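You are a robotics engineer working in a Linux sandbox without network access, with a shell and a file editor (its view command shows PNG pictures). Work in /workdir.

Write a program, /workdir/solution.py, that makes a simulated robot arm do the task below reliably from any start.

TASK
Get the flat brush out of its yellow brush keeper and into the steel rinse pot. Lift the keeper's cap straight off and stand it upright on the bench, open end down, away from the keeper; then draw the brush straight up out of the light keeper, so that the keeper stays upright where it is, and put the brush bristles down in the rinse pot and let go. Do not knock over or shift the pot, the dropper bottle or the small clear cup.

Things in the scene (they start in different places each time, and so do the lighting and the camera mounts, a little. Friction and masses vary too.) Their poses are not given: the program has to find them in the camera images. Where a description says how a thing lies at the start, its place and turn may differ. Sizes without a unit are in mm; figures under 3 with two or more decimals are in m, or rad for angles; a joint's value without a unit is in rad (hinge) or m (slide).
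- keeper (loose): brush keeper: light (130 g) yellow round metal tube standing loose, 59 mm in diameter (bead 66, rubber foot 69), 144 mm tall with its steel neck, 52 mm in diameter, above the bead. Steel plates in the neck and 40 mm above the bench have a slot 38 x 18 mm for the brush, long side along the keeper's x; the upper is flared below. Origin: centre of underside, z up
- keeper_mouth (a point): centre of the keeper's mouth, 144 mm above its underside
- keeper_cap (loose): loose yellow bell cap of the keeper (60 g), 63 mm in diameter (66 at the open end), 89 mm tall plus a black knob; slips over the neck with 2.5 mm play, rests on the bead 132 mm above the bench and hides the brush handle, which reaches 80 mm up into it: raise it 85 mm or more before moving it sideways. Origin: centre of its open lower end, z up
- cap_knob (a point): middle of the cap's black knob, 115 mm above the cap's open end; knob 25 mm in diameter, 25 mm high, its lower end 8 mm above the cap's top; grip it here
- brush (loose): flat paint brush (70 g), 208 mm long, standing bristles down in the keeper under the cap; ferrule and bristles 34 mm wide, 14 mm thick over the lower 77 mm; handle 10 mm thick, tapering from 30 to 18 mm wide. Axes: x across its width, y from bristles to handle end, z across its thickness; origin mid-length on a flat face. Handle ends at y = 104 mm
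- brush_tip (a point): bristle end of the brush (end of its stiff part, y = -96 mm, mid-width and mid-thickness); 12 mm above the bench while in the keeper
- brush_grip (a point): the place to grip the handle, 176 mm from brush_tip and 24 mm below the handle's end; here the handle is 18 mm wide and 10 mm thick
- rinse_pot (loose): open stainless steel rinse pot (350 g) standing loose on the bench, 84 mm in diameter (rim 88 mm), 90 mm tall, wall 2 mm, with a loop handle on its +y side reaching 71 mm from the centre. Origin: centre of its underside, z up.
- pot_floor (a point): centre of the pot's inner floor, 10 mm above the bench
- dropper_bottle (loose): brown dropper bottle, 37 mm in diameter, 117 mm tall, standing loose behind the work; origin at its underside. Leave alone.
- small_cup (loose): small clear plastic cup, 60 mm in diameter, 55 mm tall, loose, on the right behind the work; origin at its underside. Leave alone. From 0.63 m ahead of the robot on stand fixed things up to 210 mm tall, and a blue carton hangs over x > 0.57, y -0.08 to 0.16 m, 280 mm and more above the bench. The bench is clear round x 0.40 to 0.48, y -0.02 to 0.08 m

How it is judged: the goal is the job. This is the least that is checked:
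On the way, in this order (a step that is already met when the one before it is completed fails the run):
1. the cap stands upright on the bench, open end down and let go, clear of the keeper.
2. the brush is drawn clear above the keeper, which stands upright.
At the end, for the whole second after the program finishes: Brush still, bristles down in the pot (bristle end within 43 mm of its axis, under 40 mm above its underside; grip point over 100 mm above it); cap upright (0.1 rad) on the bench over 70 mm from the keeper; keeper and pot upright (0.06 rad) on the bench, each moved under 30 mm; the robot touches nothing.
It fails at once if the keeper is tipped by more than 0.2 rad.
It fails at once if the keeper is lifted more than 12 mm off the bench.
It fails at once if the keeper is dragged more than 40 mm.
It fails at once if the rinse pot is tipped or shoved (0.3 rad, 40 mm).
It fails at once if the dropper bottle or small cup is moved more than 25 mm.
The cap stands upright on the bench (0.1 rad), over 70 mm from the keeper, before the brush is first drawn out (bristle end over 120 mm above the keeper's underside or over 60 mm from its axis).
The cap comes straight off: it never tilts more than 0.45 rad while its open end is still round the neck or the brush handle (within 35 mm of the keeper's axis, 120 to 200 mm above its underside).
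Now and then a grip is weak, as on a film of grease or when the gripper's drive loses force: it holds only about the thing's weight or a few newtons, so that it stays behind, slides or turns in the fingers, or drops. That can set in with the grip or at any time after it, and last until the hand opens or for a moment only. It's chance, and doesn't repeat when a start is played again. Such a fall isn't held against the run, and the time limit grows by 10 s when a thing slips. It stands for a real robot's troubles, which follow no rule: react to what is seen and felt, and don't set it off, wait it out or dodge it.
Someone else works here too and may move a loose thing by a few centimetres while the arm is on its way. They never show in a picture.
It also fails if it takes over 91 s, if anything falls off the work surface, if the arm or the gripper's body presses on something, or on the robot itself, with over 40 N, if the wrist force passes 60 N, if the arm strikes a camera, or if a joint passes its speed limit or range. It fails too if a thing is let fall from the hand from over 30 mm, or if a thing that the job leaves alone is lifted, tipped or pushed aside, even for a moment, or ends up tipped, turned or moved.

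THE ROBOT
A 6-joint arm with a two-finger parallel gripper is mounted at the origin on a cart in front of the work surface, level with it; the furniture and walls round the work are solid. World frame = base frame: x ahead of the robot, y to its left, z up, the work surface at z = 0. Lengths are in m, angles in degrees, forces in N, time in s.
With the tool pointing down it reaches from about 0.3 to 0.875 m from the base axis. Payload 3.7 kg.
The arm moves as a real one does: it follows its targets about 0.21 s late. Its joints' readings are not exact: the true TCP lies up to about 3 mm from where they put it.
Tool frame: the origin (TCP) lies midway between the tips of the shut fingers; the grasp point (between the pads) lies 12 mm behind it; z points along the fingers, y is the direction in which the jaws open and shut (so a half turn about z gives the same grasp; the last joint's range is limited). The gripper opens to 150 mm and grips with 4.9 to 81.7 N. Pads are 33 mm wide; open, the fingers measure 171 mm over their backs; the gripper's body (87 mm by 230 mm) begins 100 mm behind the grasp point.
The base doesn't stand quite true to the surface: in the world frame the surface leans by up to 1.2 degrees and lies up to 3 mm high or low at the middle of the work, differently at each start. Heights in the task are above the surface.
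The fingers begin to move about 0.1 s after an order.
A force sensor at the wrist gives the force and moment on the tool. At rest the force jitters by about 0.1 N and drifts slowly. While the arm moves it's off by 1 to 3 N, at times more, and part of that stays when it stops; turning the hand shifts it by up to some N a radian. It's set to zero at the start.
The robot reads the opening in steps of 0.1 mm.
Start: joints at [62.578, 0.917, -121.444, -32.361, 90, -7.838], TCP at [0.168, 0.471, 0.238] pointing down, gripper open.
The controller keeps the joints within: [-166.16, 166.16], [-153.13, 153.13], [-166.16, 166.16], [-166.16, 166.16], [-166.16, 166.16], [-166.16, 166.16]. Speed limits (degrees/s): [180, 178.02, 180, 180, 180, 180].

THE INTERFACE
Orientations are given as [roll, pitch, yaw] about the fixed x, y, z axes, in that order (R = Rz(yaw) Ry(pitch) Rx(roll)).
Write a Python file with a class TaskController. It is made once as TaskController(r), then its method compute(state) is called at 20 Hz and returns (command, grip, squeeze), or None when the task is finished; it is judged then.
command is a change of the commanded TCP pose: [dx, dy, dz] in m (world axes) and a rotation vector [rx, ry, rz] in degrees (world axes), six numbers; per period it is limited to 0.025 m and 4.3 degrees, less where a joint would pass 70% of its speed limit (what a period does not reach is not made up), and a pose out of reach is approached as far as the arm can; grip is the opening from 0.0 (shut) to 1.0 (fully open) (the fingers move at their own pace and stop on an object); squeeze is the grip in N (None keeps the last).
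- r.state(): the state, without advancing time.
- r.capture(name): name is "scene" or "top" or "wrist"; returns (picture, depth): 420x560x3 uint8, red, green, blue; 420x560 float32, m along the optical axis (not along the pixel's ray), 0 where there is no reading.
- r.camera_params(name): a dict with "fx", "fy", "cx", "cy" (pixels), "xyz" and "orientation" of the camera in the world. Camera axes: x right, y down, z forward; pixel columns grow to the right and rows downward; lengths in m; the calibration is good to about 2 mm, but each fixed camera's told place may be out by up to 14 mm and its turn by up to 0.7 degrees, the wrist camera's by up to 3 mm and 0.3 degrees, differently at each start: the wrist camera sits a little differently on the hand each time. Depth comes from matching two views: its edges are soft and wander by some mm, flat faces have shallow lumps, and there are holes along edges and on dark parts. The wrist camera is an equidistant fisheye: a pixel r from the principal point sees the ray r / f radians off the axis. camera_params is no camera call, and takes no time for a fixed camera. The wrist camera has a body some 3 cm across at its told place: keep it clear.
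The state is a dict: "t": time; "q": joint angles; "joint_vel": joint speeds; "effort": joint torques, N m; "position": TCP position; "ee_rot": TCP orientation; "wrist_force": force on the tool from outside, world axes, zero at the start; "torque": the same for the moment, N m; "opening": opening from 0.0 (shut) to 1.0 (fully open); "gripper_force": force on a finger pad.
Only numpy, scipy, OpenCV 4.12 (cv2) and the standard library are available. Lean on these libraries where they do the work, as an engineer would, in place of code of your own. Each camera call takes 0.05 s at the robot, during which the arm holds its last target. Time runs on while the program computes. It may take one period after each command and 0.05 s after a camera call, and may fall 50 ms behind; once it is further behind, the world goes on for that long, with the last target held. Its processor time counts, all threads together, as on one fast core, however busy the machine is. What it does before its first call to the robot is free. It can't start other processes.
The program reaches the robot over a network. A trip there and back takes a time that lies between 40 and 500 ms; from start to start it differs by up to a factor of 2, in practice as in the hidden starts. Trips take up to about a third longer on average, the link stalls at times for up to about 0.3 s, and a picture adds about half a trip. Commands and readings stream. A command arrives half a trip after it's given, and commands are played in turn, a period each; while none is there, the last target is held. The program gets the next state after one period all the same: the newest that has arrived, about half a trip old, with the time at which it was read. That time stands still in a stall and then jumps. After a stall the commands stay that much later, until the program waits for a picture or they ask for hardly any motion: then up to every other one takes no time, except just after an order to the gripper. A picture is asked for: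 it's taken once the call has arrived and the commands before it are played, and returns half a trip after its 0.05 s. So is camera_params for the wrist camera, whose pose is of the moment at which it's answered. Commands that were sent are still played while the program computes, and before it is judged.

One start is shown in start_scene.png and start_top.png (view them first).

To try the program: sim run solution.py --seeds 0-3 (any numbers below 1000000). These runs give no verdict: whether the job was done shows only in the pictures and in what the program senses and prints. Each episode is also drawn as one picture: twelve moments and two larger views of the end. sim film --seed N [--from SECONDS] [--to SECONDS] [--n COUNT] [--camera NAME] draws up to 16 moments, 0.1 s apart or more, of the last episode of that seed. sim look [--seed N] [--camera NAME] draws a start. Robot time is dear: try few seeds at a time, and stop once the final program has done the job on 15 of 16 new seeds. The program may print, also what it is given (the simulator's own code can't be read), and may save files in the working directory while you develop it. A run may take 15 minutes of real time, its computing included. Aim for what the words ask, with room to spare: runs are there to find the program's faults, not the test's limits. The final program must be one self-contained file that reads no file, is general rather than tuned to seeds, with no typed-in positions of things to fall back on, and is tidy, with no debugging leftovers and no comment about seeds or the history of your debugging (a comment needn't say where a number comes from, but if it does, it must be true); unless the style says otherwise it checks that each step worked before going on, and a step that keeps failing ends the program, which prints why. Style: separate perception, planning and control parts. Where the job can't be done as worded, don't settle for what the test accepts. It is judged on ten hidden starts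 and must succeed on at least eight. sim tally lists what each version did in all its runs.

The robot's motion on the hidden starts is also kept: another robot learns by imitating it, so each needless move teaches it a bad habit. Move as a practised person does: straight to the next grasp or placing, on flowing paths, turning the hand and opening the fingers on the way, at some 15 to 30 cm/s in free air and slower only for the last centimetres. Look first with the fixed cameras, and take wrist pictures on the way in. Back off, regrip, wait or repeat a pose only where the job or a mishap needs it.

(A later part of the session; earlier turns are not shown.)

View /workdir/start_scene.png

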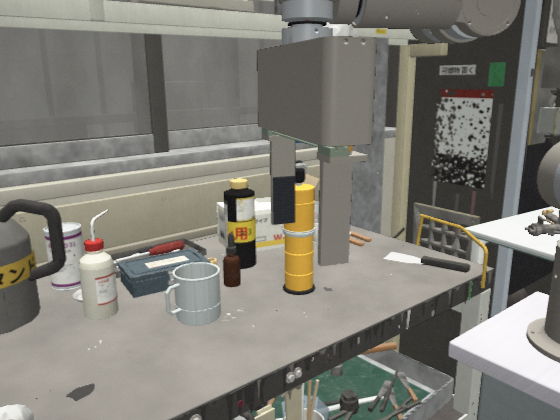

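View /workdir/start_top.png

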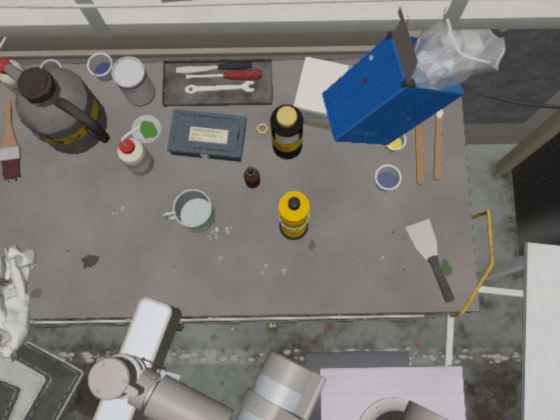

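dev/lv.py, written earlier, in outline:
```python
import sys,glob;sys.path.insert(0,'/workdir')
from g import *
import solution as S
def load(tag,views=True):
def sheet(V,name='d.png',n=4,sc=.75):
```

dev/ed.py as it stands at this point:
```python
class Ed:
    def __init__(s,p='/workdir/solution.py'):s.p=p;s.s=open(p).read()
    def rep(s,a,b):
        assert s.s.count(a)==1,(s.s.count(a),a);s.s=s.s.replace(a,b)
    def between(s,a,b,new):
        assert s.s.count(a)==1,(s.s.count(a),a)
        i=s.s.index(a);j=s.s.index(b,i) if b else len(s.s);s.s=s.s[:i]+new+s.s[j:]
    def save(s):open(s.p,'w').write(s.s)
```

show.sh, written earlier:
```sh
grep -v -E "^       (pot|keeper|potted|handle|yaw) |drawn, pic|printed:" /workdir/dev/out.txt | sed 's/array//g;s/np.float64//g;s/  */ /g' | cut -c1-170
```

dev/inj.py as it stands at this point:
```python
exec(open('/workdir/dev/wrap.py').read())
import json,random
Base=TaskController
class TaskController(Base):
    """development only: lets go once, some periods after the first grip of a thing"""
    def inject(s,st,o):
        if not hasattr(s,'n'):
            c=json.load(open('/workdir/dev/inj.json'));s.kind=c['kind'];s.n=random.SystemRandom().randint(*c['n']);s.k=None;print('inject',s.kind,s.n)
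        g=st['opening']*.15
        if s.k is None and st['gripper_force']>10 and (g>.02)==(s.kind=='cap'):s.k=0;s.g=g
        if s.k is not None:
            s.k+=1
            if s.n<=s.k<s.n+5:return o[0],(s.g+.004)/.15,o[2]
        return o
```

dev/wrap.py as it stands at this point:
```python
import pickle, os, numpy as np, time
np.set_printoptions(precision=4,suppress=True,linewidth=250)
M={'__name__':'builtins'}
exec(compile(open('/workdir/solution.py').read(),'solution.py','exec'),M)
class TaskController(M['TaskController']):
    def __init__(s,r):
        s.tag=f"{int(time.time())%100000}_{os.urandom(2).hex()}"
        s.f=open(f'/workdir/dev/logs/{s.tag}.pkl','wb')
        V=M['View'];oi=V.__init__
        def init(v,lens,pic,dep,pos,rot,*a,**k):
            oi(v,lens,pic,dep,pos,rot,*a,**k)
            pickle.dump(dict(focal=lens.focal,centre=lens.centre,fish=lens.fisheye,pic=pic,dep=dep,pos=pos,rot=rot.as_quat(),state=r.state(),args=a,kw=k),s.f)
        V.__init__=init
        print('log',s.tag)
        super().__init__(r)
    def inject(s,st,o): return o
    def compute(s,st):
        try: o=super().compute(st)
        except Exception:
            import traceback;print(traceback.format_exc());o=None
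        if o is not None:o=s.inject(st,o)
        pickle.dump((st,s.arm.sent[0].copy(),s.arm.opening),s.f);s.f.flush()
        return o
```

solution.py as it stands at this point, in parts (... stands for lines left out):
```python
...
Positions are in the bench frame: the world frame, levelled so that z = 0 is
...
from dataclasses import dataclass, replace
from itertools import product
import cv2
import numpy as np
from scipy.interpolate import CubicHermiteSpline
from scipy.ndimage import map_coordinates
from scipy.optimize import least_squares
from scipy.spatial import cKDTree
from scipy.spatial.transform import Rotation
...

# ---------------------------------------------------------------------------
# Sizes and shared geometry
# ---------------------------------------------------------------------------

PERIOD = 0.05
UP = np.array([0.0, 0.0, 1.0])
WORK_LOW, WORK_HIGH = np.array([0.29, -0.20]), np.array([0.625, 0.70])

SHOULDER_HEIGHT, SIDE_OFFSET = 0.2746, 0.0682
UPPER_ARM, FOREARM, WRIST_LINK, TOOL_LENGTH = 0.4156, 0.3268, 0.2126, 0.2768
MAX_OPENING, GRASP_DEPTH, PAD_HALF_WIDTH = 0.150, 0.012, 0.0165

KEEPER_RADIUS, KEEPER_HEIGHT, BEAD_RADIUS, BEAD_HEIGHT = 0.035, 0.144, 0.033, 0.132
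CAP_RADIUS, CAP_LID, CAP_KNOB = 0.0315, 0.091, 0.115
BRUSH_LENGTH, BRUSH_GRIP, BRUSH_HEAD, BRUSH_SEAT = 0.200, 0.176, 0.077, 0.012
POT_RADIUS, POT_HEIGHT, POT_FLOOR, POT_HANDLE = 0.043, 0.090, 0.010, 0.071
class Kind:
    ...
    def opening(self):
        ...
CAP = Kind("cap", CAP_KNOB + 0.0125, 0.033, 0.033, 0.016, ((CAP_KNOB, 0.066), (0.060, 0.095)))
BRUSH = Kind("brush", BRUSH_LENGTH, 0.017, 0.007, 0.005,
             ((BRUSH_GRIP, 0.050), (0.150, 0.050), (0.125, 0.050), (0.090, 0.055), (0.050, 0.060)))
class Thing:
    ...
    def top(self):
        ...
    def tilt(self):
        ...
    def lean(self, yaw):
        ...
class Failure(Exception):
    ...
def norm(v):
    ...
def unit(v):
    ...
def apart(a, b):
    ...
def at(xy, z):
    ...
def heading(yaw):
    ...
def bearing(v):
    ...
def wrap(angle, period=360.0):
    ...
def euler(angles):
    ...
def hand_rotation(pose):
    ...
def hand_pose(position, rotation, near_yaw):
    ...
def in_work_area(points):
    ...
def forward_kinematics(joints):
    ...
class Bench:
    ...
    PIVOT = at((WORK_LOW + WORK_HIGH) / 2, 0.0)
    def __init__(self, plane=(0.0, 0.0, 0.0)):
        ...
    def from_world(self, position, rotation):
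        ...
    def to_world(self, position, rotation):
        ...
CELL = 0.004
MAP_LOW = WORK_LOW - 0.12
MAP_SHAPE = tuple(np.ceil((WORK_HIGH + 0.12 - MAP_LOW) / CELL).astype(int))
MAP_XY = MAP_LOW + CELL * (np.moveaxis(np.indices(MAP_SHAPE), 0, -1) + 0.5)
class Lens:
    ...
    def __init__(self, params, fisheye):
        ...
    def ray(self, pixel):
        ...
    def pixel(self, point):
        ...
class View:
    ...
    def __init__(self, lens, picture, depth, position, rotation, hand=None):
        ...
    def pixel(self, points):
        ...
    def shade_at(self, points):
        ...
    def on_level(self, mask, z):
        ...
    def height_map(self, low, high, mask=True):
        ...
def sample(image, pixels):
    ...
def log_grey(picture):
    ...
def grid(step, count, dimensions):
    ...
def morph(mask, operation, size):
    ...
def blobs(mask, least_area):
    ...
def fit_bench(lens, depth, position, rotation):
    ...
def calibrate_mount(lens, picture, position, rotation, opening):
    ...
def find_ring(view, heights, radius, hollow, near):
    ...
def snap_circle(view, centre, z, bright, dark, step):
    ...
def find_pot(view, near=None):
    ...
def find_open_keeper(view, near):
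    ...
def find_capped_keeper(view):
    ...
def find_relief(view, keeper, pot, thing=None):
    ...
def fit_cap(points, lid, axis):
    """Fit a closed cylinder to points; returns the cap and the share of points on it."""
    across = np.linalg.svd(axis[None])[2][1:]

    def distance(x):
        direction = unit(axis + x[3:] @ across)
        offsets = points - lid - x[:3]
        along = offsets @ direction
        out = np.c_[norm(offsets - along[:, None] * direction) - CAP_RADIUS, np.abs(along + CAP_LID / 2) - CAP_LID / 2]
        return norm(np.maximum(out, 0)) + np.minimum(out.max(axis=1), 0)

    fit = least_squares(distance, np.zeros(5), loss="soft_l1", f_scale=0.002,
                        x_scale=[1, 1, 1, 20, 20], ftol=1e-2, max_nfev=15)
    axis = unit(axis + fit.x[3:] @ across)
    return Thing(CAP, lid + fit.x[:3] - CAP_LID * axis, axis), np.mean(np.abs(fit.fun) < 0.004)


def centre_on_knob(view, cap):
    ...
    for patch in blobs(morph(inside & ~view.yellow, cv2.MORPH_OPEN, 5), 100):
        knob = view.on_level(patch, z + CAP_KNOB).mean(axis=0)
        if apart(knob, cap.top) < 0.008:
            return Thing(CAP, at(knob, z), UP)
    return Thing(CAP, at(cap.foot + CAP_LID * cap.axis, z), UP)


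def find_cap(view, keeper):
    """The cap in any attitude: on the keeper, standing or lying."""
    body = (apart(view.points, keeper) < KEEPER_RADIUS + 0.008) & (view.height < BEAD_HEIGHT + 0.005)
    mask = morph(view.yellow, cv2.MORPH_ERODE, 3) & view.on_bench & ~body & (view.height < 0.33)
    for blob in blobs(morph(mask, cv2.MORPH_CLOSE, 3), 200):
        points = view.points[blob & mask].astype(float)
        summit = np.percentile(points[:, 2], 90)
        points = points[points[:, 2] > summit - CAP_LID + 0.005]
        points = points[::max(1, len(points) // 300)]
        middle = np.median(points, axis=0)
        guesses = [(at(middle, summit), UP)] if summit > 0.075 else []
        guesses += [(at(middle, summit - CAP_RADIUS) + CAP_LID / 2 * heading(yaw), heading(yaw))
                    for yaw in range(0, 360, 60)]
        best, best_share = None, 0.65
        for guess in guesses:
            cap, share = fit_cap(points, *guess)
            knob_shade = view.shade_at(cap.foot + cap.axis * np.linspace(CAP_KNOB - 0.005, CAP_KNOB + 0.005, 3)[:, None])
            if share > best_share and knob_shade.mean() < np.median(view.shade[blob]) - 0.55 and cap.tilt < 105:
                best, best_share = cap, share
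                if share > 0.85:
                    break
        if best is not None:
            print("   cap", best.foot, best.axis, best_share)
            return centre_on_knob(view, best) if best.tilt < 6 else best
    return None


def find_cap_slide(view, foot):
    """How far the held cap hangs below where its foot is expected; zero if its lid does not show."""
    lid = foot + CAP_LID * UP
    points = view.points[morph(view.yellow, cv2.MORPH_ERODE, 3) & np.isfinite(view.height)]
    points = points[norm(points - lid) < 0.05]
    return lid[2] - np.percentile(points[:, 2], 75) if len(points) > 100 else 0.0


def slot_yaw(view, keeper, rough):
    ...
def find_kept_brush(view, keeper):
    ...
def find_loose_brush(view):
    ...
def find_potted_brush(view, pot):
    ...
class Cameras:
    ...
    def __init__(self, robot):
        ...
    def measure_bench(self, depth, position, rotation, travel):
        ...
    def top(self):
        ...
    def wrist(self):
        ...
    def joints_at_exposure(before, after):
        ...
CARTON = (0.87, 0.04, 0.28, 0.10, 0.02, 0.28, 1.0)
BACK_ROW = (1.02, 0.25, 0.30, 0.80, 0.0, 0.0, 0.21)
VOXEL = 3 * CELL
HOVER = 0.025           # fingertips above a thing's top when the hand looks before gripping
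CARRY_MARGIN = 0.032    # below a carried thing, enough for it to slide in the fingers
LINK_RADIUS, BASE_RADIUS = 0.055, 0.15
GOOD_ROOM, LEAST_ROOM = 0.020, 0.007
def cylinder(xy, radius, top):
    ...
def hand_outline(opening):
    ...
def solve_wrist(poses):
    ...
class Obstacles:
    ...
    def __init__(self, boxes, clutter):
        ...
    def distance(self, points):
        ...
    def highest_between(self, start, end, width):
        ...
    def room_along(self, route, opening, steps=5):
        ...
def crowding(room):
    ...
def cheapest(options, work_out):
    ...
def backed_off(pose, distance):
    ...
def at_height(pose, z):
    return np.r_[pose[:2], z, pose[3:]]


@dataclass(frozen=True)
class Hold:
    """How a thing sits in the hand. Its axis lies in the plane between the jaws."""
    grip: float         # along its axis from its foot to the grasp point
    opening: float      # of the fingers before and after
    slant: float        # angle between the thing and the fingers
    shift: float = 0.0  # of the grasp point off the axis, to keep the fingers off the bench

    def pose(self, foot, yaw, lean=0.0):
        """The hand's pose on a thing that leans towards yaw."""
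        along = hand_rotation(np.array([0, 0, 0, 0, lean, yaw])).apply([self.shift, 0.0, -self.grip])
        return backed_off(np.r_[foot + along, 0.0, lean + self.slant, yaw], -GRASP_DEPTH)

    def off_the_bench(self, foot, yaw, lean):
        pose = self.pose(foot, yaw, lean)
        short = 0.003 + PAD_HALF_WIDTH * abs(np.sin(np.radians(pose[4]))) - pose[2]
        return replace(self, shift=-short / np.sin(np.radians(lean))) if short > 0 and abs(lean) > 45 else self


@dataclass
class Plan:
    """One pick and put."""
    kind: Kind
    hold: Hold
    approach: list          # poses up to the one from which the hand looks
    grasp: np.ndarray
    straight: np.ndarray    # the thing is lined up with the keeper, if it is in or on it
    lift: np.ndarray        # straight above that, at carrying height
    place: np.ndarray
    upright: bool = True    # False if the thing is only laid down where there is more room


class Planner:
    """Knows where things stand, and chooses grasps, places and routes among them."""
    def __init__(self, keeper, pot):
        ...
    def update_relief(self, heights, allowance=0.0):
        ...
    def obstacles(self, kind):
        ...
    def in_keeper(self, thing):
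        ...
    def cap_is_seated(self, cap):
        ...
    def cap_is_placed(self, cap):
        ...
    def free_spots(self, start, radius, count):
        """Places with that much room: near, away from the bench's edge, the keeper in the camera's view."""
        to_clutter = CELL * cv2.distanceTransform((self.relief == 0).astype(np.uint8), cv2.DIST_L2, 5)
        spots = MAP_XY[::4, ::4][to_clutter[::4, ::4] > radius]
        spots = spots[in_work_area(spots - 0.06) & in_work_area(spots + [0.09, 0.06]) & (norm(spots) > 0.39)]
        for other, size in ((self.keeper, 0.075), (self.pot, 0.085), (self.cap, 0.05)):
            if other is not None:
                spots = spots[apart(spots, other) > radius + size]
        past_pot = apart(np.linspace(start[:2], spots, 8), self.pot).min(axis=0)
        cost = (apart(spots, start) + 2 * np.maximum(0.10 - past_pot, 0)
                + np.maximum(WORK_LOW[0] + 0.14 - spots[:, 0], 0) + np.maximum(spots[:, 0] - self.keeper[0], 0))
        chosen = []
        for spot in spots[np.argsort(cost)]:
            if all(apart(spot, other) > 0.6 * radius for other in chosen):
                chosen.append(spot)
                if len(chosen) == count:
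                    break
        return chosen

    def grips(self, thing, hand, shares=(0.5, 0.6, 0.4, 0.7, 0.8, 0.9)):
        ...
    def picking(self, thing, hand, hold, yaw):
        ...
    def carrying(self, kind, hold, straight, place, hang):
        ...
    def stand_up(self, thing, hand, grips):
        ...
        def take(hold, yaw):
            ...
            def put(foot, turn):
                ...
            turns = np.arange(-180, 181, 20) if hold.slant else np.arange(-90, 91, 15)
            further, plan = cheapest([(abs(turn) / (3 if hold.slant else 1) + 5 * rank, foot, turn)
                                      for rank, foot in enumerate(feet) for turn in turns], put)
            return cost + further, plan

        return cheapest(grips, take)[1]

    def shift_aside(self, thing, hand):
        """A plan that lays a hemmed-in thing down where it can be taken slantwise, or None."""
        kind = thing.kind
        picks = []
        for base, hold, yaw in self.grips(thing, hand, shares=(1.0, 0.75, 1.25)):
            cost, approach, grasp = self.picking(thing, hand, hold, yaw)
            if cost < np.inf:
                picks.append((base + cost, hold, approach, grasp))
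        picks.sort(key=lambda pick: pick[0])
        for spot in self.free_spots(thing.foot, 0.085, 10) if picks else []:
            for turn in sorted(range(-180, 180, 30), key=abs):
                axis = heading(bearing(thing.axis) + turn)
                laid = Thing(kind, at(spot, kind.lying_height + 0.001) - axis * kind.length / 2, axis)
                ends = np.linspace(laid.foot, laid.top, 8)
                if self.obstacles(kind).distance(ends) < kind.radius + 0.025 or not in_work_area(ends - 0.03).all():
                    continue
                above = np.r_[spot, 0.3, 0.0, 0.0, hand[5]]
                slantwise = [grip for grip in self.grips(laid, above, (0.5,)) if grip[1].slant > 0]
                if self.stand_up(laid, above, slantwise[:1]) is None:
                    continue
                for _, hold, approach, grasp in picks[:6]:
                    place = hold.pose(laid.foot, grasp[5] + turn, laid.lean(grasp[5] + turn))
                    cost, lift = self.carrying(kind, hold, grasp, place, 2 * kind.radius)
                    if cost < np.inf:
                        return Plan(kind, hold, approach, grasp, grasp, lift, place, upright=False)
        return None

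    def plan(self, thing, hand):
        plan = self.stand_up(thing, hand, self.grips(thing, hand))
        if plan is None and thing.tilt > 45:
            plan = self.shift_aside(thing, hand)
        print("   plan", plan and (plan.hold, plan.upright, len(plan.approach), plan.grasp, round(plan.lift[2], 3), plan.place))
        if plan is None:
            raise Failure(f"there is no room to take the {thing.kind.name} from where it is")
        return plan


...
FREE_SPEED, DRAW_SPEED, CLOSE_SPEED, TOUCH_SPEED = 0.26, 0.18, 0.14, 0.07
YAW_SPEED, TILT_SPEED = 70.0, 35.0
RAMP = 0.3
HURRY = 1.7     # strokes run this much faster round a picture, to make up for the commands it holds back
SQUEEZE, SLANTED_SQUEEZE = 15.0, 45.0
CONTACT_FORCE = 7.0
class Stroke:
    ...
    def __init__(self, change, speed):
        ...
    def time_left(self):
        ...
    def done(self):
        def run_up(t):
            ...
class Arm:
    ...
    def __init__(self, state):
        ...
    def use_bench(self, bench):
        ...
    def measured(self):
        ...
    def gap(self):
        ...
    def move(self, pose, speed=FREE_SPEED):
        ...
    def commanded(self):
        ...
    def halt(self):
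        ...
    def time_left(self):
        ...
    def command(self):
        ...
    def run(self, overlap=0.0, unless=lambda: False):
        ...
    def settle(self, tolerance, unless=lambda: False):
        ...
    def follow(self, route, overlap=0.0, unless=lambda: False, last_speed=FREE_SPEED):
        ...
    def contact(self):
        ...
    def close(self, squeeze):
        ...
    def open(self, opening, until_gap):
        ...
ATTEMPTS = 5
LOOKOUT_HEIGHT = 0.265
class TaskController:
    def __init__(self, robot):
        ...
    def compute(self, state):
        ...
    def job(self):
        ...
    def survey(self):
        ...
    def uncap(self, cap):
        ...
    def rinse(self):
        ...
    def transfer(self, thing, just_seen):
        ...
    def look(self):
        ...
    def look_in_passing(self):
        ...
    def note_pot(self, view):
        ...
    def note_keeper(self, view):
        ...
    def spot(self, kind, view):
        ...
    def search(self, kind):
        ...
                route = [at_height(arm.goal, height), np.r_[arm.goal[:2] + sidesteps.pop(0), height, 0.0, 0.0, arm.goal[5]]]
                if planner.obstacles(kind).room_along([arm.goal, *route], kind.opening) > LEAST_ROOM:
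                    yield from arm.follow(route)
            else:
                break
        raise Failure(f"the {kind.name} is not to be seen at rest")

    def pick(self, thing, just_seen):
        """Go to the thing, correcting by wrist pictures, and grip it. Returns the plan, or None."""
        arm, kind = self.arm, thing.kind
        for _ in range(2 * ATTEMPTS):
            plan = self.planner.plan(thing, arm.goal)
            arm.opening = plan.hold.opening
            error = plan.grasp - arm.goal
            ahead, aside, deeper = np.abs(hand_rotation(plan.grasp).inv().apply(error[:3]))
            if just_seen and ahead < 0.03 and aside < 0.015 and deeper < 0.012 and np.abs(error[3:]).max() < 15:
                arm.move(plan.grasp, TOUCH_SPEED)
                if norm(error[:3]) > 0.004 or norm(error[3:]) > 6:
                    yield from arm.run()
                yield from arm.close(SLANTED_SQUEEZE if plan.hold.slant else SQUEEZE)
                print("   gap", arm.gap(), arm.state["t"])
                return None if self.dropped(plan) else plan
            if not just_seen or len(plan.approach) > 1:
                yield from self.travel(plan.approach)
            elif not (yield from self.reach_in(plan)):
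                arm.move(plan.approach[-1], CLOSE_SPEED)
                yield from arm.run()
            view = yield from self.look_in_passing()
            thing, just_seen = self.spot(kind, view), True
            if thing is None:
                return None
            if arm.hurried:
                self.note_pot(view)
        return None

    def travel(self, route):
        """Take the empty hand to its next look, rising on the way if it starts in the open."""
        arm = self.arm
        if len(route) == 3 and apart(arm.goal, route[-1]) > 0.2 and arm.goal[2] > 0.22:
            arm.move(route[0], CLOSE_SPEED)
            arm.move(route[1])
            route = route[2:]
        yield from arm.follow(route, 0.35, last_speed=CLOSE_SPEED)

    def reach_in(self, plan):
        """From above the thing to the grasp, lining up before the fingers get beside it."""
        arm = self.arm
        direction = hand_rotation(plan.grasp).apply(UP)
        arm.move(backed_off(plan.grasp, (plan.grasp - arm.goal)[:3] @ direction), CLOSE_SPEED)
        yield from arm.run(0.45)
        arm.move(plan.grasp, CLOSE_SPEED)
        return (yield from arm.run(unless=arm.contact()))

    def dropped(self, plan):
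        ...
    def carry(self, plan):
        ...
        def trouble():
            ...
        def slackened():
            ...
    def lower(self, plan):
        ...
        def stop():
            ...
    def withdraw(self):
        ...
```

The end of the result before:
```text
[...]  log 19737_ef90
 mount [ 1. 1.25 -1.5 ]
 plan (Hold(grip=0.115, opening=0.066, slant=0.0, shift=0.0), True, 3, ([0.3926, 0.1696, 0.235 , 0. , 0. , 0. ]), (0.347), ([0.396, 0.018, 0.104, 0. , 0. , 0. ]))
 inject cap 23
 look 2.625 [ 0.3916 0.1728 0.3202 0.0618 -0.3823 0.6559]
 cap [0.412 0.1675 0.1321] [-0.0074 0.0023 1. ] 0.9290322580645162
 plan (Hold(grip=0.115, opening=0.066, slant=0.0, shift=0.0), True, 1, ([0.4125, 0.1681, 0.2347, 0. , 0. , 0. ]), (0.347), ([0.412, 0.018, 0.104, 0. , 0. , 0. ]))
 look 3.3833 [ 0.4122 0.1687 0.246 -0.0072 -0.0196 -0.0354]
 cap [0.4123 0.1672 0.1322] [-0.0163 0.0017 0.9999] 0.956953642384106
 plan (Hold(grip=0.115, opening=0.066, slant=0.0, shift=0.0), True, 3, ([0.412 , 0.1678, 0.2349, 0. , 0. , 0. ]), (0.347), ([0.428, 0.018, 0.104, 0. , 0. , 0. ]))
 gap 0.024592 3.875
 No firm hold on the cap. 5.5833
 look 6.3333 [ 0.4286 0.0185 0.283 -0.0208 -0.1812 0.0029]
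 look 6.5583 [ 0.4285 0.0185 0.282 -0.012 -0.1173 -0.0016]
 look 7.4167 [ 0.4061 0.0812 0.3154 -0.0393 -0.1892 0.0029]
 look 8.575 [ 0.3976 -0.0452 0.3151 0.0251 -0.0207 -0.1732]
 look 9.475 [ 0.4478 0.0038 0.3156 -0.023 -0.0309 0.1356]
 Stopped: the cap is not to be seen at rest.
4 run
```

```bash
cd /workdir; wc -l solution.py; grep -n -E "^(def|class) " solution.py | awk '{print $2}' | sort | uniq -d; ls pics | tail -4; du -sh dev/logs; cd dev; python3 -c "
from lv import *
log,V=load('38ee');sheet(V[3:]+load('ef90')[1][3:5])
for l in log[-14:]:print(l[0]['t'],l[0]['position'],l[1],l[0]['wrist_force'],l[0]['opening']*150)"; cd ..; sim film --seed 25 --from 4.5 --to 7.5 --n 8 --camera top
```

View /workdir/dev/d.png

```text
1264 solution.py
film_38_24.png
film_38_25.png
film_8_0.png
film_8_1.png
559M	dev/logs
19.9833 [ 0.3808 -0.174   0.1838] [ 0.3804 -0.1746  0.1293] [-0.5012 -0.6243  0.5421] 95.004
20.0417 [ 0.3809 -0.174   0.1757] [ 0.3805 -0.1748  0.1223] [-1.5121 -0.5359 -0.7168] 95.004
20.0917 [ 0.381  -0.1741  0.1687] [ 0.3805 -0.1749  0.1106] [-1.6315  0.0234 -0.614 ] 95.004
20.1417 [ 0.3811 -0.1741  0.1618] [ 0.3806 -0.1751  0.1015] [-1.8658  0.1525 -0.0906] 95.004
20.1917 [ 0.3812 -0.1742  0.1548] [ 0.3806 -0.1749  0.0963] [-2.0301 -1.0649  0.8265] 95.004
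20.6 [ 0.38   -0.1738  0.1043] [ 0.3806 -0.1743  0.0909] [-1.2788 -0.6039 -0.6668] 95.004
20.65 [ 0.3805 -0.1741  0.1038] [ 0.3806 -0.1742  0.0816] [-1.2433 -0.8011  0.0065] 95.004
20.7 [ 0.381  -0.1745  0.1037] [ 0.3807 -0.1744  0.0747] [-1.3911 -0.8978 -0.0657] 95.004
20.75 [ 0.3814 -0.1748  0.1037] [ 0.3807 -0.1745  0.0677] [-1.1315 -0.6004  0.2935] 95.004
20.8 [ 0.3819 -0.1752  0.103 ] [ 0.3808 -0.1746  0.0607] [-0.9761 -0.4798  0.8076] 95.004
20.85 [ 0.3823 -0.1754  0.1011] [ 0.3808 -0.1747  0.0537] [-1.193  -0.8048  0.9196] 95.004
20.9 [ 0.3825 -0.1756  0.0976] [ 0.3808 -0.1748  0.0467] [-0.777  -0.4401  1.5891] 95.004
20.95 [ 0.3826 -0.1756  0.0924] [ 0.3809 -0.1749  0.0399] [-0.86   -0.734   1.2258] 95.004
21.0 [ 0.3824 -0.1755  0.086 ] [ 0.3809 -0.175   0.0341] [-0.8761 -1.0316  0.9726] 95.004
picture: /workdir/pics/part_0_25.png
```

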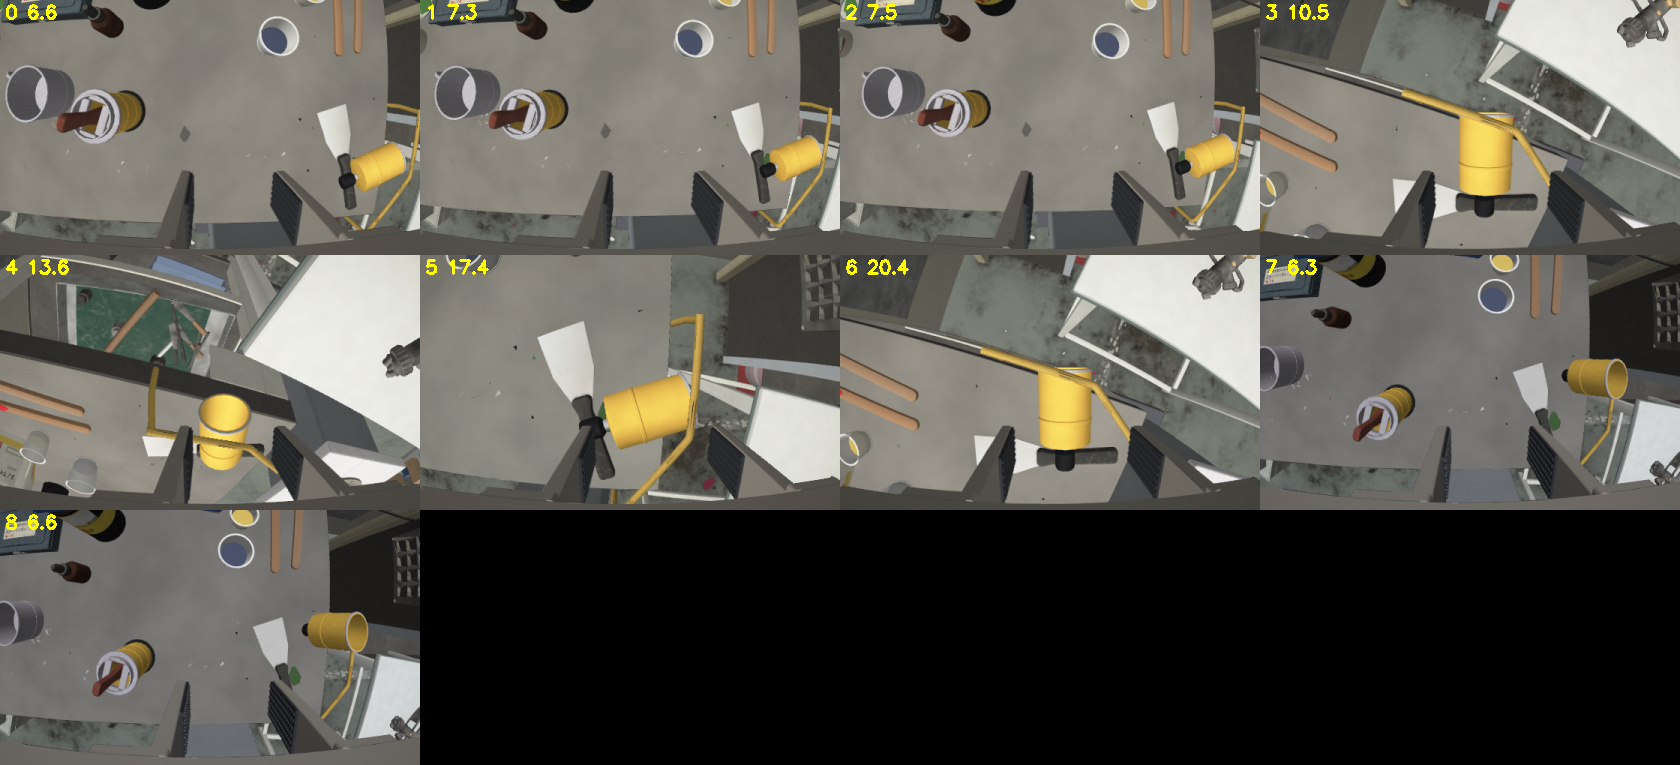

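```bash
cd /workdir; python3 - <<'E'
import sys;sys.path.insert(0,'dev')
from ed import Ed
e=Ed();rep=e.rep;between=e.between
rep("np.array([0.29, -0.20]), np.array([0.625, 0.70])","np.array([0.29, -0.13]), np.array([0.625, 0.74])")
rep("in_work_area(spots + [0.09, 0.06])","in_work_area(spots + [0.09, 0.10])")
between("def find_cap(view","def find_cap_slide",'''def has_knob(view, cap, blob):
    """Whether something dark and solid is where the cap's knob would be."""
    centres = cap.foot + cap.axis * np.linspace(CAP_KNOB - 0.005, CAP_KNOB + 0.005, 3)[:, None]
    column, row = np.maximum(view.pixel(centres[1]), 12).astype(int)
    around = view.points[row - 12:row + 13, column - 12:column + 13]
    dark = view.shade_at(centres).mean() < np.median(view.shade[blob]) - 0.55
    return dark and np.sum(norm(around - centres[1]) < 0.02) > 20


def find_cap(view, keeper):
    """The cap in any attitude: on the keeper, standing or lying."""
    body = (apart(view.points, keeper) < KEEPER_RADIUS + 0.008) & (view.height < BEAD_HEIGHT + 0.005)
    mask = morph(view.yellow, cv2.MORPH_ERODE, 3) & ~body & (view.height > -0.01) & (view.height < 0.33)
    for blob in blobs(morph(mask, cv2.MORPH_CLOSE, 3), 200):
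        if view.on_bench[blob].mean() < 0.5:
            continue
        points = view.points[blob & mask].astype(float)
        summit = np.percentile(points[:, 2], 90)
        points = points[points[:, 2] > summit - CAP_LID + 0.005]
        points = points[::max(1, len(points) // 300)]
        middle = np.median(points, axis=0)
        guesses = [(at(middle, summit), UP)] if summit > 0.075 else []
        guesses += [(at(middle, summit - CAP_RADIUS) + CAP_LID / 2 * heading(yaw), heading(yaw))
                    for yaw in range(0, 360, 60)]
        for guess in guesses:
            cap, share = fit_cap(points, *guess)
            if share > 0.85 and cap.tilt < 105 and has_knob(view, cap, blob):
                print("   cap", cap.foot, cap.axis, share)
                return centre_on_knob(view, cap) if cap.tilt < 6 else cap
    return None


''')
rep('''    return Thing(CAP, lid + fit.x[:3] - CAP_LID * axis, axis), np.mean(np.abs(fit.fun) < 0.004)
''','''    lid = lid + fit.x[:3]
    if axis[2] < 0.5:   # seen from the side, only the end of the yellow tells where the lid is
        lid = lid + axis * min(np.percentile((points - lid) @ axis, 98) + 0.003, 0.0)
    return Thing(CAP, lid - CAP_LID * axis, axis), np.mean(np.abs(fit.fun) < 0.005)
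''')
rep("def shift_aside(self, thing, hand):","def shift_aside(self, thing, hand, grips):")
rep("in self.grips(thing, hand, shares=(1.0, 0.75, 1.25)):","in grips:")
between("    def plan(self, thing, hand):","# ----",'''    def plan(self, thing, hand, begun=None):
        """How to move the thing. The grip of a plan already begun is kept if it still works."""
        ways = [(self.stand_up, self.grips(thing, hand))]
        if thing.tilt > 45:
            ways.append((self.shift_aside, self.grips(thing, hand, shares=(1.0, 0.75, 1.25))))
        if begun is not None:
            ways = [(method, [grip for grip in grips if begun.resembles(*grip[1:])]) for method, grips in ways] + ways
        for method, grips in ways:
            plan = method(thing, hand, grips)
            if plan is not None:
                print("   plan", (plan.hold.grip, round(plan.hold.slant), plan.upright, len(plan.approach), plan.grasp, round(plan.lift[2], 3), plan.place))
                return plan
        raise Failure(f"there is no room to take the {thing.kind.name} from where it is")


''')
rep('''where there is more room
''','''where there is more room

    def resembles(self, hold, yaw):
        return hold.grip == self.hold.grip and abs(hold.slant - self.hold.slant) < 5 and abs(yaw - self.grasp[5]) < 14
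''')
between("    def pick(self, thing, just_seen):","    def travel",'''    def pick(self, thing, just_seen):
        """Go to the thing, correcting by wrist pictures, and grip it. Returns the plan, or None."""
        arm, plan = self.arm, None
        for _ in range(2 * ATTEMPTS):
            plan = self.planner.plan(thing, arm.goal, plan)
            arm.opening = plan.hold.opening
            error = plan.grasp - arm.goal
            ahead, aside, deeper = np.abs(hand_rotation(plan.grasp).inv().apply(error[:3]))
            if just_seen and ahead < 0.03 and aside < 0.015 and deeper < 0.012 and np.abs(error[3:]).max() < 15:
                arm.move(plan.grasp, TOUCH_SPEED)
                if norm(error[:3]) > 0.004 or norm(error[3:]) > 6:
                    yield from arm.run()
                yield from arm.close(SLANTED_SQUEEZE if plan.hold.slant else SQUEEZE)
                print("   gap", arm.gap(), arm.state["t"])
                return None if self.dropped(plan) else plan
            arrived = False
            if not just_seen or len(plan.approach) > 1:
                yield from self.travel(plan.approach)
            else:
                arrived = yield from self.reach_in(plan)
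            view = yield from self.look_in_passing()
            seen, just_seen = self.spot(thing.kind, view), True
            if seen is None and not arrived:    # at the grasp itself the fingers may hide it
                return None
            thing = seen or thing
            if not arrived:
                self.note_pot(view)
        return None

''')
rep('''        return (yield from arm.run(unless=arm.contact()))
''','''        if (yield from arm.run(unless=arm.contact())):
            return True
        arm.move(plan.approach[-1], CLOSE_SPEED)
        yield from arm.run()
        return False
''')
rep('''lining up before the fingers get beside it."""''','''lining up first; backs off and returns False on a bump."""''')
e.save()
w=Ed('/workdir/dev/wrap.py');w.rep("            pickle.dump(dict(","            if s.f.tell()<4e7:pickle.dump(dict(");w.save()
E
cd dev; python3 -c "
from lv import *
for t,k in(('e00e',(.5,.413)),('13ca',(.532,.393)),('f72e',(.497,.364))):
  V=load(t)[1]
  for v in V[1:24]:
    if S.find_cap(v,np.array(k)) is None:print('none')
" | cut -c1-80; rm logs/17* logs/180* logs/184*; cd ..
echo '{"kind":"brush","n":[22,40]}' > dev/inj.json; sim run dev/inj.py --seeds 26-29 > dev/out.txt; sh dev/show.sh | awk '/^seed/{p=0;print} /peaks|log/{print} /gap 0.00/{p=1} p'
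```

```text
   cap [0.5006 0.4121 0.1327] [-0.0181 -0.0045  0.9998] 0.9762611275964391
   cap [0.5001 0.413  0.1326] [-0.0066  0.0081  0.9999] 0.976897689768977
   cap [0.4906 0.6748 0.0315] [-0.267   0.9637  0.0053] 1.0
   cap [0.4841 0.6726 0.0304] [-0.2718  0.9623  0.0089] 1.0
   cap [0.48   0.671  0.0307] [-0.2712  0.9625  0.0046] 0.9970326409495549
   cap [0.4845 0.672  0.0307] [-0.2491  0.9685  0.0044] 1.0
   cap [0.4797 0.6718 0.0309] [-0.2763  0.9611  0.0005] 0.9940119760479041
   cap [0.4851 0.6711 0.0306] [-0.2792  0.9602  0.0051] 0.9940652818991098
   cap [0.4805 0.6712 0.0306] [-0.272   0.9623  0.0064] 1.0
   cap [0.4789 0.6724 0.0308] [-0.2706  0.9627  0.0007] 0.9940119760479041
   cap [0.4854 0.6741 0.0303] [-0.2823  0.9593  0.0068] 1.0
   cap [0.4832 0.6698 0.031 ] [-0.2837  0.9589 -0.0033] 0.9912280701754386
   cap [0.4836 0.6718 0.0312] [-0.2524  0.9676  0.0007] 0.9935483870967742
   cap [0.4825 0.6733 0.0308] [-0.2504  0.9681 -0.0096] 0.9970059880239521
   cap [0.4826 0.6714 0.0304] [-0.2538  0.9672 -0.0034] 1.0
   cap [0.4818 0.6713 0.0309] [-0.2526  0.9676 -0.0039] 1.0
   cap [0.4823 0.6723 0.0302] [-0.2599  0.9656  0.0016] 0.9969040247678018
   cap [0.4818 0.671  0.0307] [-0.2536  0.9673 -0.0031] 1.0
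   cap [0.4826 0.6715 0.0299] [-0.2584  0.966   0.0047] 1.0
   cap [0.4834 0.6724 0.0299] [-0.2801  0.9598  0.0173] 1.0
   cap [0.4847 0.6695 0.0299] [-0.2802  0.9599  0.0071] 1.0
   cap [0.4856 0.6708 0.0296] [-0.2814  0.9595  0.0113] 1.0
   cap [0.4856 0.6708 0.0301] [-0.2882  0.9576  0.0049] 0.9968944099378882
   cap [0.5301 0.3933 0.132 ] [-0.0016  0.0082  1.    ] 0.9662576687116564
   cap [0.5314 0.393  0.1321] [0.0034 0.0051 1.    ] 0.9648562300319489
   cap [0.5912 0.4659 0.0319] [-0.5041  0.8636 -0.0093] 0.9909638554216867
   cap [0.6008 0.4717 0.0317] [-0.5174  0.8557 -0.0082] 0.9940476190476191
   cap [0.5933 0.4649 0.0313] [-0.5037  0.8639 -0.0005] 1.0
   cap [0.6002 0.4702 0.0316] [-0.5066  0.8621 -0.0106] 0.9940652818991098
   cap [0.5956 0.4662 0.031 ] [-0.517   0.856  -0.0015] 1.0
   cap [0.5948 0.4656 0.0313] [-0.5059  0.8625 -0.0087] 1.0
   cap [0.4961 0.3637 0.1335] [-0.0138  0.0103  0.9999] 0.8881789137380192
   cap [0.497  0.3644 0.1331] [-0.0025 -0.0064  1.    ] 0.9811320754716981
   cap [0.4983 0.3566 0.1486] [ 0.3397 -0.3796  0.8605] 0.9968152866242038
   cap [0.4992 0.3566 0.15  ] [ 0.4358 -0.3476  0.8302] 0.9936908517350158
   cap [0.4994 0.3576 0.1504] [ 0.4459 -0.368   0.816 ] 0.9968652037617555
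   cap [0.5    0.3594 0.1501] [ 0.4388 -0.3673  0.8201] 0.9967213114754099
   cap [0.499  0.3581 0.1501] [ 0.4369 -0.3648  0.8222] 1.0
   cap [0.4938 0.5012 0.0996] [-0.1504  0.1118  0.9823] 0.9904761904761905
   cap [0.4994 0.4987 0.0007] [-0.0173  0.0005  0.9998] 0.967741935483871
   cap [0.4997 0.4982 0.001 ] [-0.0163  0.0135  0.9998] 0.9580838323353293
   cap [0.5051 0.4955 0.0026] [-0.0951  0.0386  0.9947] 0.8706896551724138
   cap [0.4981 0.4972 0.0012] [-0.0092  0.0224  0.9997] 0.9661016949152542
   cap [0.4984 0.4983 0.0013] [-0.0069 -0.0215  0.9997] 0.9737609329446064
   cap [0.501  0.5018 0.0023] [-0.0446 -0.0419  0.9981] 0.9685534591194969
   cap [0.4967 0.5003 0.002 ] [-0.0156 -0.0015  0.9999] 0.9934640522875817
   cap [0.501  0.5033 0.004 ] [-0.0253 -0.0052  0.9997] 0.9758713136729222
   cap [0.4934 0.5001 0.0034] [ 0.0295 -0.0069  0.9995] 0.9873417721518988
   cap [0.4951 0.5001 0.0036] [0.0155 0.0021 0.9999] 0.9942028985507246
seed 26: ran (32.01 s)
 peaks (forces smoothed over 0.04 s; joint_speed as a share of its limit): {'wrist_N': 3.54, 'joint_speed': 0.43}
 log 19957_e30a
 gap 0.00986 10.725
 No firm hold on the brush. 12.6667
 look 13.25 [ 0.4621 0.4085 0.3405 -0.0212 -0.0895 16.3119]
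 brown [0.3376 0.4787 0.0322] [-0.0225 0.9981 0.0569] 0.08610007347555287 0.011271227683605117
 brown [0.5965 0.3015 0.052 ] [ 0.0812 -0.1183 0.9897] 0.06704789141786395 0.014473270604095605
 brown [0.622 0.5749 0.1401] [ 0.0436 -0.9361 0.3491] 0.026957460285668672 0.0063038560943443345
 look 13.4167 [ 0.4624 0.41 0.3411 -0.0032 -0.1469 16.2919]
 brown [0.3423 0.4837 0.0103] [-0.0413 -0.9977 0.0541] 0.07312830418317479 0.007318643233642421
 brown [0.5977 0.3011 0.0513] [-0.1816 0.0392 -0.9826] 0.06818194852402405 0.015122451409921429
 brown [0.6217 0.5745 0.1414] [-0.055 0.9978 -0.0379] 0.026098349676657282 0.005641035637559289
 look 14.2583 [ 0.4379 0.477 0.3402 -0.0116 -0.0714 16.4777]
 brown [0.3383 0.4328 0.0114] [-0.1415 -0.9725 -0.1848] 0.0815608372729329 0.011266348646606151
 brown [0.5961 0.3036 0.0513] [-0.086 0.146 -0.9855] 0.07187886721698206 0.013943294125815296
 brown [0.6218 0.5771 0.1414] [ 0.0009 0.8711 -0.4912] 0.02906386565742735 0.006674714878531019
 brown [0.3446 0.5162 0.0126] [-0.3424 0.2098 -0.9158] 0.04598899480650607 0.006641126763374908
 look 15.3833 [ 0.4325 0.3467 0.3409 -0.0132 -0.0622 16.2411]
 brown [0.3399 0.451 0.0105] [-0.0666 -0.9977 0.0083] 0.11874502339273119 0.008313577147956733
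 look 15.55 [ 0.4325 0.3344 0.3409 0.0009 -0.102 16.2786]
 brown [0.3397 0.4513 0.0108] [-0.0662 -0.9978 0.0099] 0.1195828012184371 0.00839455833249395
 The brush is not in the pot yet: taking it again.
 plan (0.176, 54, True, 3, ([ 0.342 , 0.4867, 0.0128, 0. , -36.2265, -93.7977]), (0.315), ([ 0.4665, 0.4297, 0.181 , 0. , 54.3397, -93.7977]))
 look 20.3333 [ 0.345 0.5248 0.1047 0.0492 -36.2775 -93.847 ]
 brown [0.3413 0.4591 0.0106] [-0.0662 -0.9978 0.0086] 0.11871463729202902 0.008042635861765148
 plan (0.176, 54, True, 1, ([ 0.3433, 0.4888, 0.0127, 0. , -36.198 , -93.794 ]), (0.327), ([ 0.4678, 0.4316, 0.181 , 0. , 54.2971, -93.794 ]))
 look 21.15 [ 0.3429 0.4962 0.023 -0.061 -36.3315 -93.7426]
 brown [0.3408 0.4594 0.0109] [-0.0653 -0.9978 0.0088] 0.1196547652841431 0.007841117937516332
 plan (0.176, 54, True, 3, ([ 0.3427, 0.4881, 0.0127, 0. , -36.201 , -93.7445]), (0.327), ([ 0.4679, 0.4319, 0.181 , 0. , 54.3015, -93.7445]))
 gap 0.014268 21.6
 look 26.5667 [ 0.4641 0.4347 0.3252 0.6913 50.7501 -93.2813]
 look 30.5083 [ 0.4672 0.4227 0.2668 -0.0626 2.9301 -93.8274]
 look 30.6667 [ 0.4673 0.4253 0.2662 -0.063 0.3219 -93.7802]
 Done: the cap stands on the bench and the brush is in the pot.
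seed 27: ran (31.87 s, 0.14 s of it while the program computed)
 peaks (forces smoothed over 0.04 s; joint_speed as a share of its limit): {'wrist_N': 2.37, 'joint_speed': 0.44}
 log 19957_b90d
 gap 0.00986 12.8
 look 15.5583 [ 0.5004 0.1604 0.3236 -0.1219 0.1903 163.7436]
 No firm hold on the brush. 15.6083
 look 16.275 [ 0.5007 0.1542 0.2788 0.0276 0.0288 163.9219]
 brown [0.5135 0.2702 0.0543] [ 0.3664 -0.8789 0.3054] 0.11853613060096331 0.009278741880049237
 look 16.725 [ 0.5004 0.1544 0.2782 0.0502 0.0392 163.9126]
 brown [0.5129 0.2709 0.0545] [ 0.3552 -0.878 0.3209] 0.11756669944044795 0.009511802284140928
 look 16.9083 [ 0.5003 0.1544 0.2781 0.039 0.0387 163.9082]
 brown [0.513 0.2704 0.0546] [ 0.361 -0.8761 0.3197] 0.11869716573970479 0.009675610441329899
 The brush is not in the pot yet: taking it again.
 plan (0.125, 64, True, 3, ([ 0.5081, 0.2823, 0.0388, 0. , -7.1355, 112.3954]), (0.386), ([ 0.5068, 0.14 , 0.1318, 0. , 64.2191, 112.3954]))
 look 19.3167 [ 0.5134 0.2731 0.1602 -0.1005 -7.2328 112.3483]
 brown [0.5143 0.2713 0.0557] [ 0.3443 -0.8781 0.3322] 0.1195245857651775 0.008573543413261046
 plan (0.125, 64, True, 1, ([ 0.51 , 0.2822, 0.0402, 0. , -7.06 , 111.4123]), (0.386), ([ 0.5066, 0.14 , 0.1317, 0. , 63.5403, 111.4123]))
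 look 20.325 [ 0.5108 0.2817 0.0509 0.0398 -7.2059 111.4007]
 brown [0.5076 0.2858 0.0505] [ 0.3427 -0.8709 0.3523] 0.0866076406777695 0.008896081662698981
 plan (0.125, 64, True, 3, ([ 0.51 , 0.2822, 0.0402, 0. , -7.06 , 111.4123]), (0.386), ([ 0.5066, 0.14 , 0.1317, 0. , 63.5403, 111.4123]))
 gap 0.017864 20.7833
 look 25.925 [ 0.5071 0.1407 0.281 -0.092 63.3931 111.3312]
 look 30.325 [ 0.5043 0.1451 0.2653 0.2007 2.3147 111.4032]
 look 30.5333 [ 0.5052 0.1436 0.266 0.0996 0.292 111.4097]
 Done: the cap stands on the bench and the brush is in the pot.
seed 28: ran (15.23 s, 0.22 s of it while the program computed)
 peaks (forces smoothed over 0.04 s; joint_speed as a share of its limit): {'wrist_N': 2.45, 'joint_speed': 0.36}
 log 19957_f39c
 gap 0.009976 10.7667
 No firm hold on the brush. 12.425
 look 13.0667 [ 0.4258 0.3828 0.3307 0.0162 -0.0714 -27.7356]
 brown [0.4814 0.0971 0.0111] [-0.064 0.9978 0.0181] 0.12070595269263056 0.008306206204304088
 look 13.5 [ 0.425 0.3832 0.3307 0.0696 -0.0793 -27.7107]
 brown [0.4814 0.0968 0.011 ] [-0.0639 0.9978 0.0185] 0.1214697587526694 0.008131466980419916
 look 13.675 [ 0.4249 0.3831 0.3307 0.0924 -0.0961 -27.695 ]
 brown [0.4815 0.0965 0.0107] [-0.0663 0.9977 0.0172] 0.12018974386954892 0.008308953714417507
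 The brush is not in the pot yet: taking it again.
 Stopped: there is no room to take the brush from where it is.
seed 29: ran (16.11 s, 0.29 s of it while the program computed)
 peaks (forces smoothed over 0.04 s; joint_speed as a share of its limit): {'wrist_N': 2.38, 'joint_speed': 0.22}
 log 19957_ffb2
 gap 0.00986 11.3583
 No firm hold on the brush. 13.4
 look 14.0667 [ 0.4163 0.1741 0.3408 0.0022 -0.0745 -11.3478]
 brown [0.4781 0.1681 0.0119] [-0.2287 0.9734 0.0108] 0.11954618732635203 0.008441352200610243
 look 14.275 [ 0.4158 0.1733 0.3405 -0.0137 -0.0423 -11.3166]
 brown [0.4779 0.1683 0.0108] [-0.2283 0.9736 0.0061] 0.1198140014329803 0.008196482816032446
 look 14.475 [ 0.4156 0.1728 0.3406 -0.0006 -0.0633 -11.3448]
 brown [0.4778 0.1683 0.0102] [-0.2289 0.9734 0.0141] 0.12009061551852167 0.008665981382836531
 The brush is not in the pot yet: taking it again.
 Stopped: there is no room to take the brush from where it is.
4 run
```

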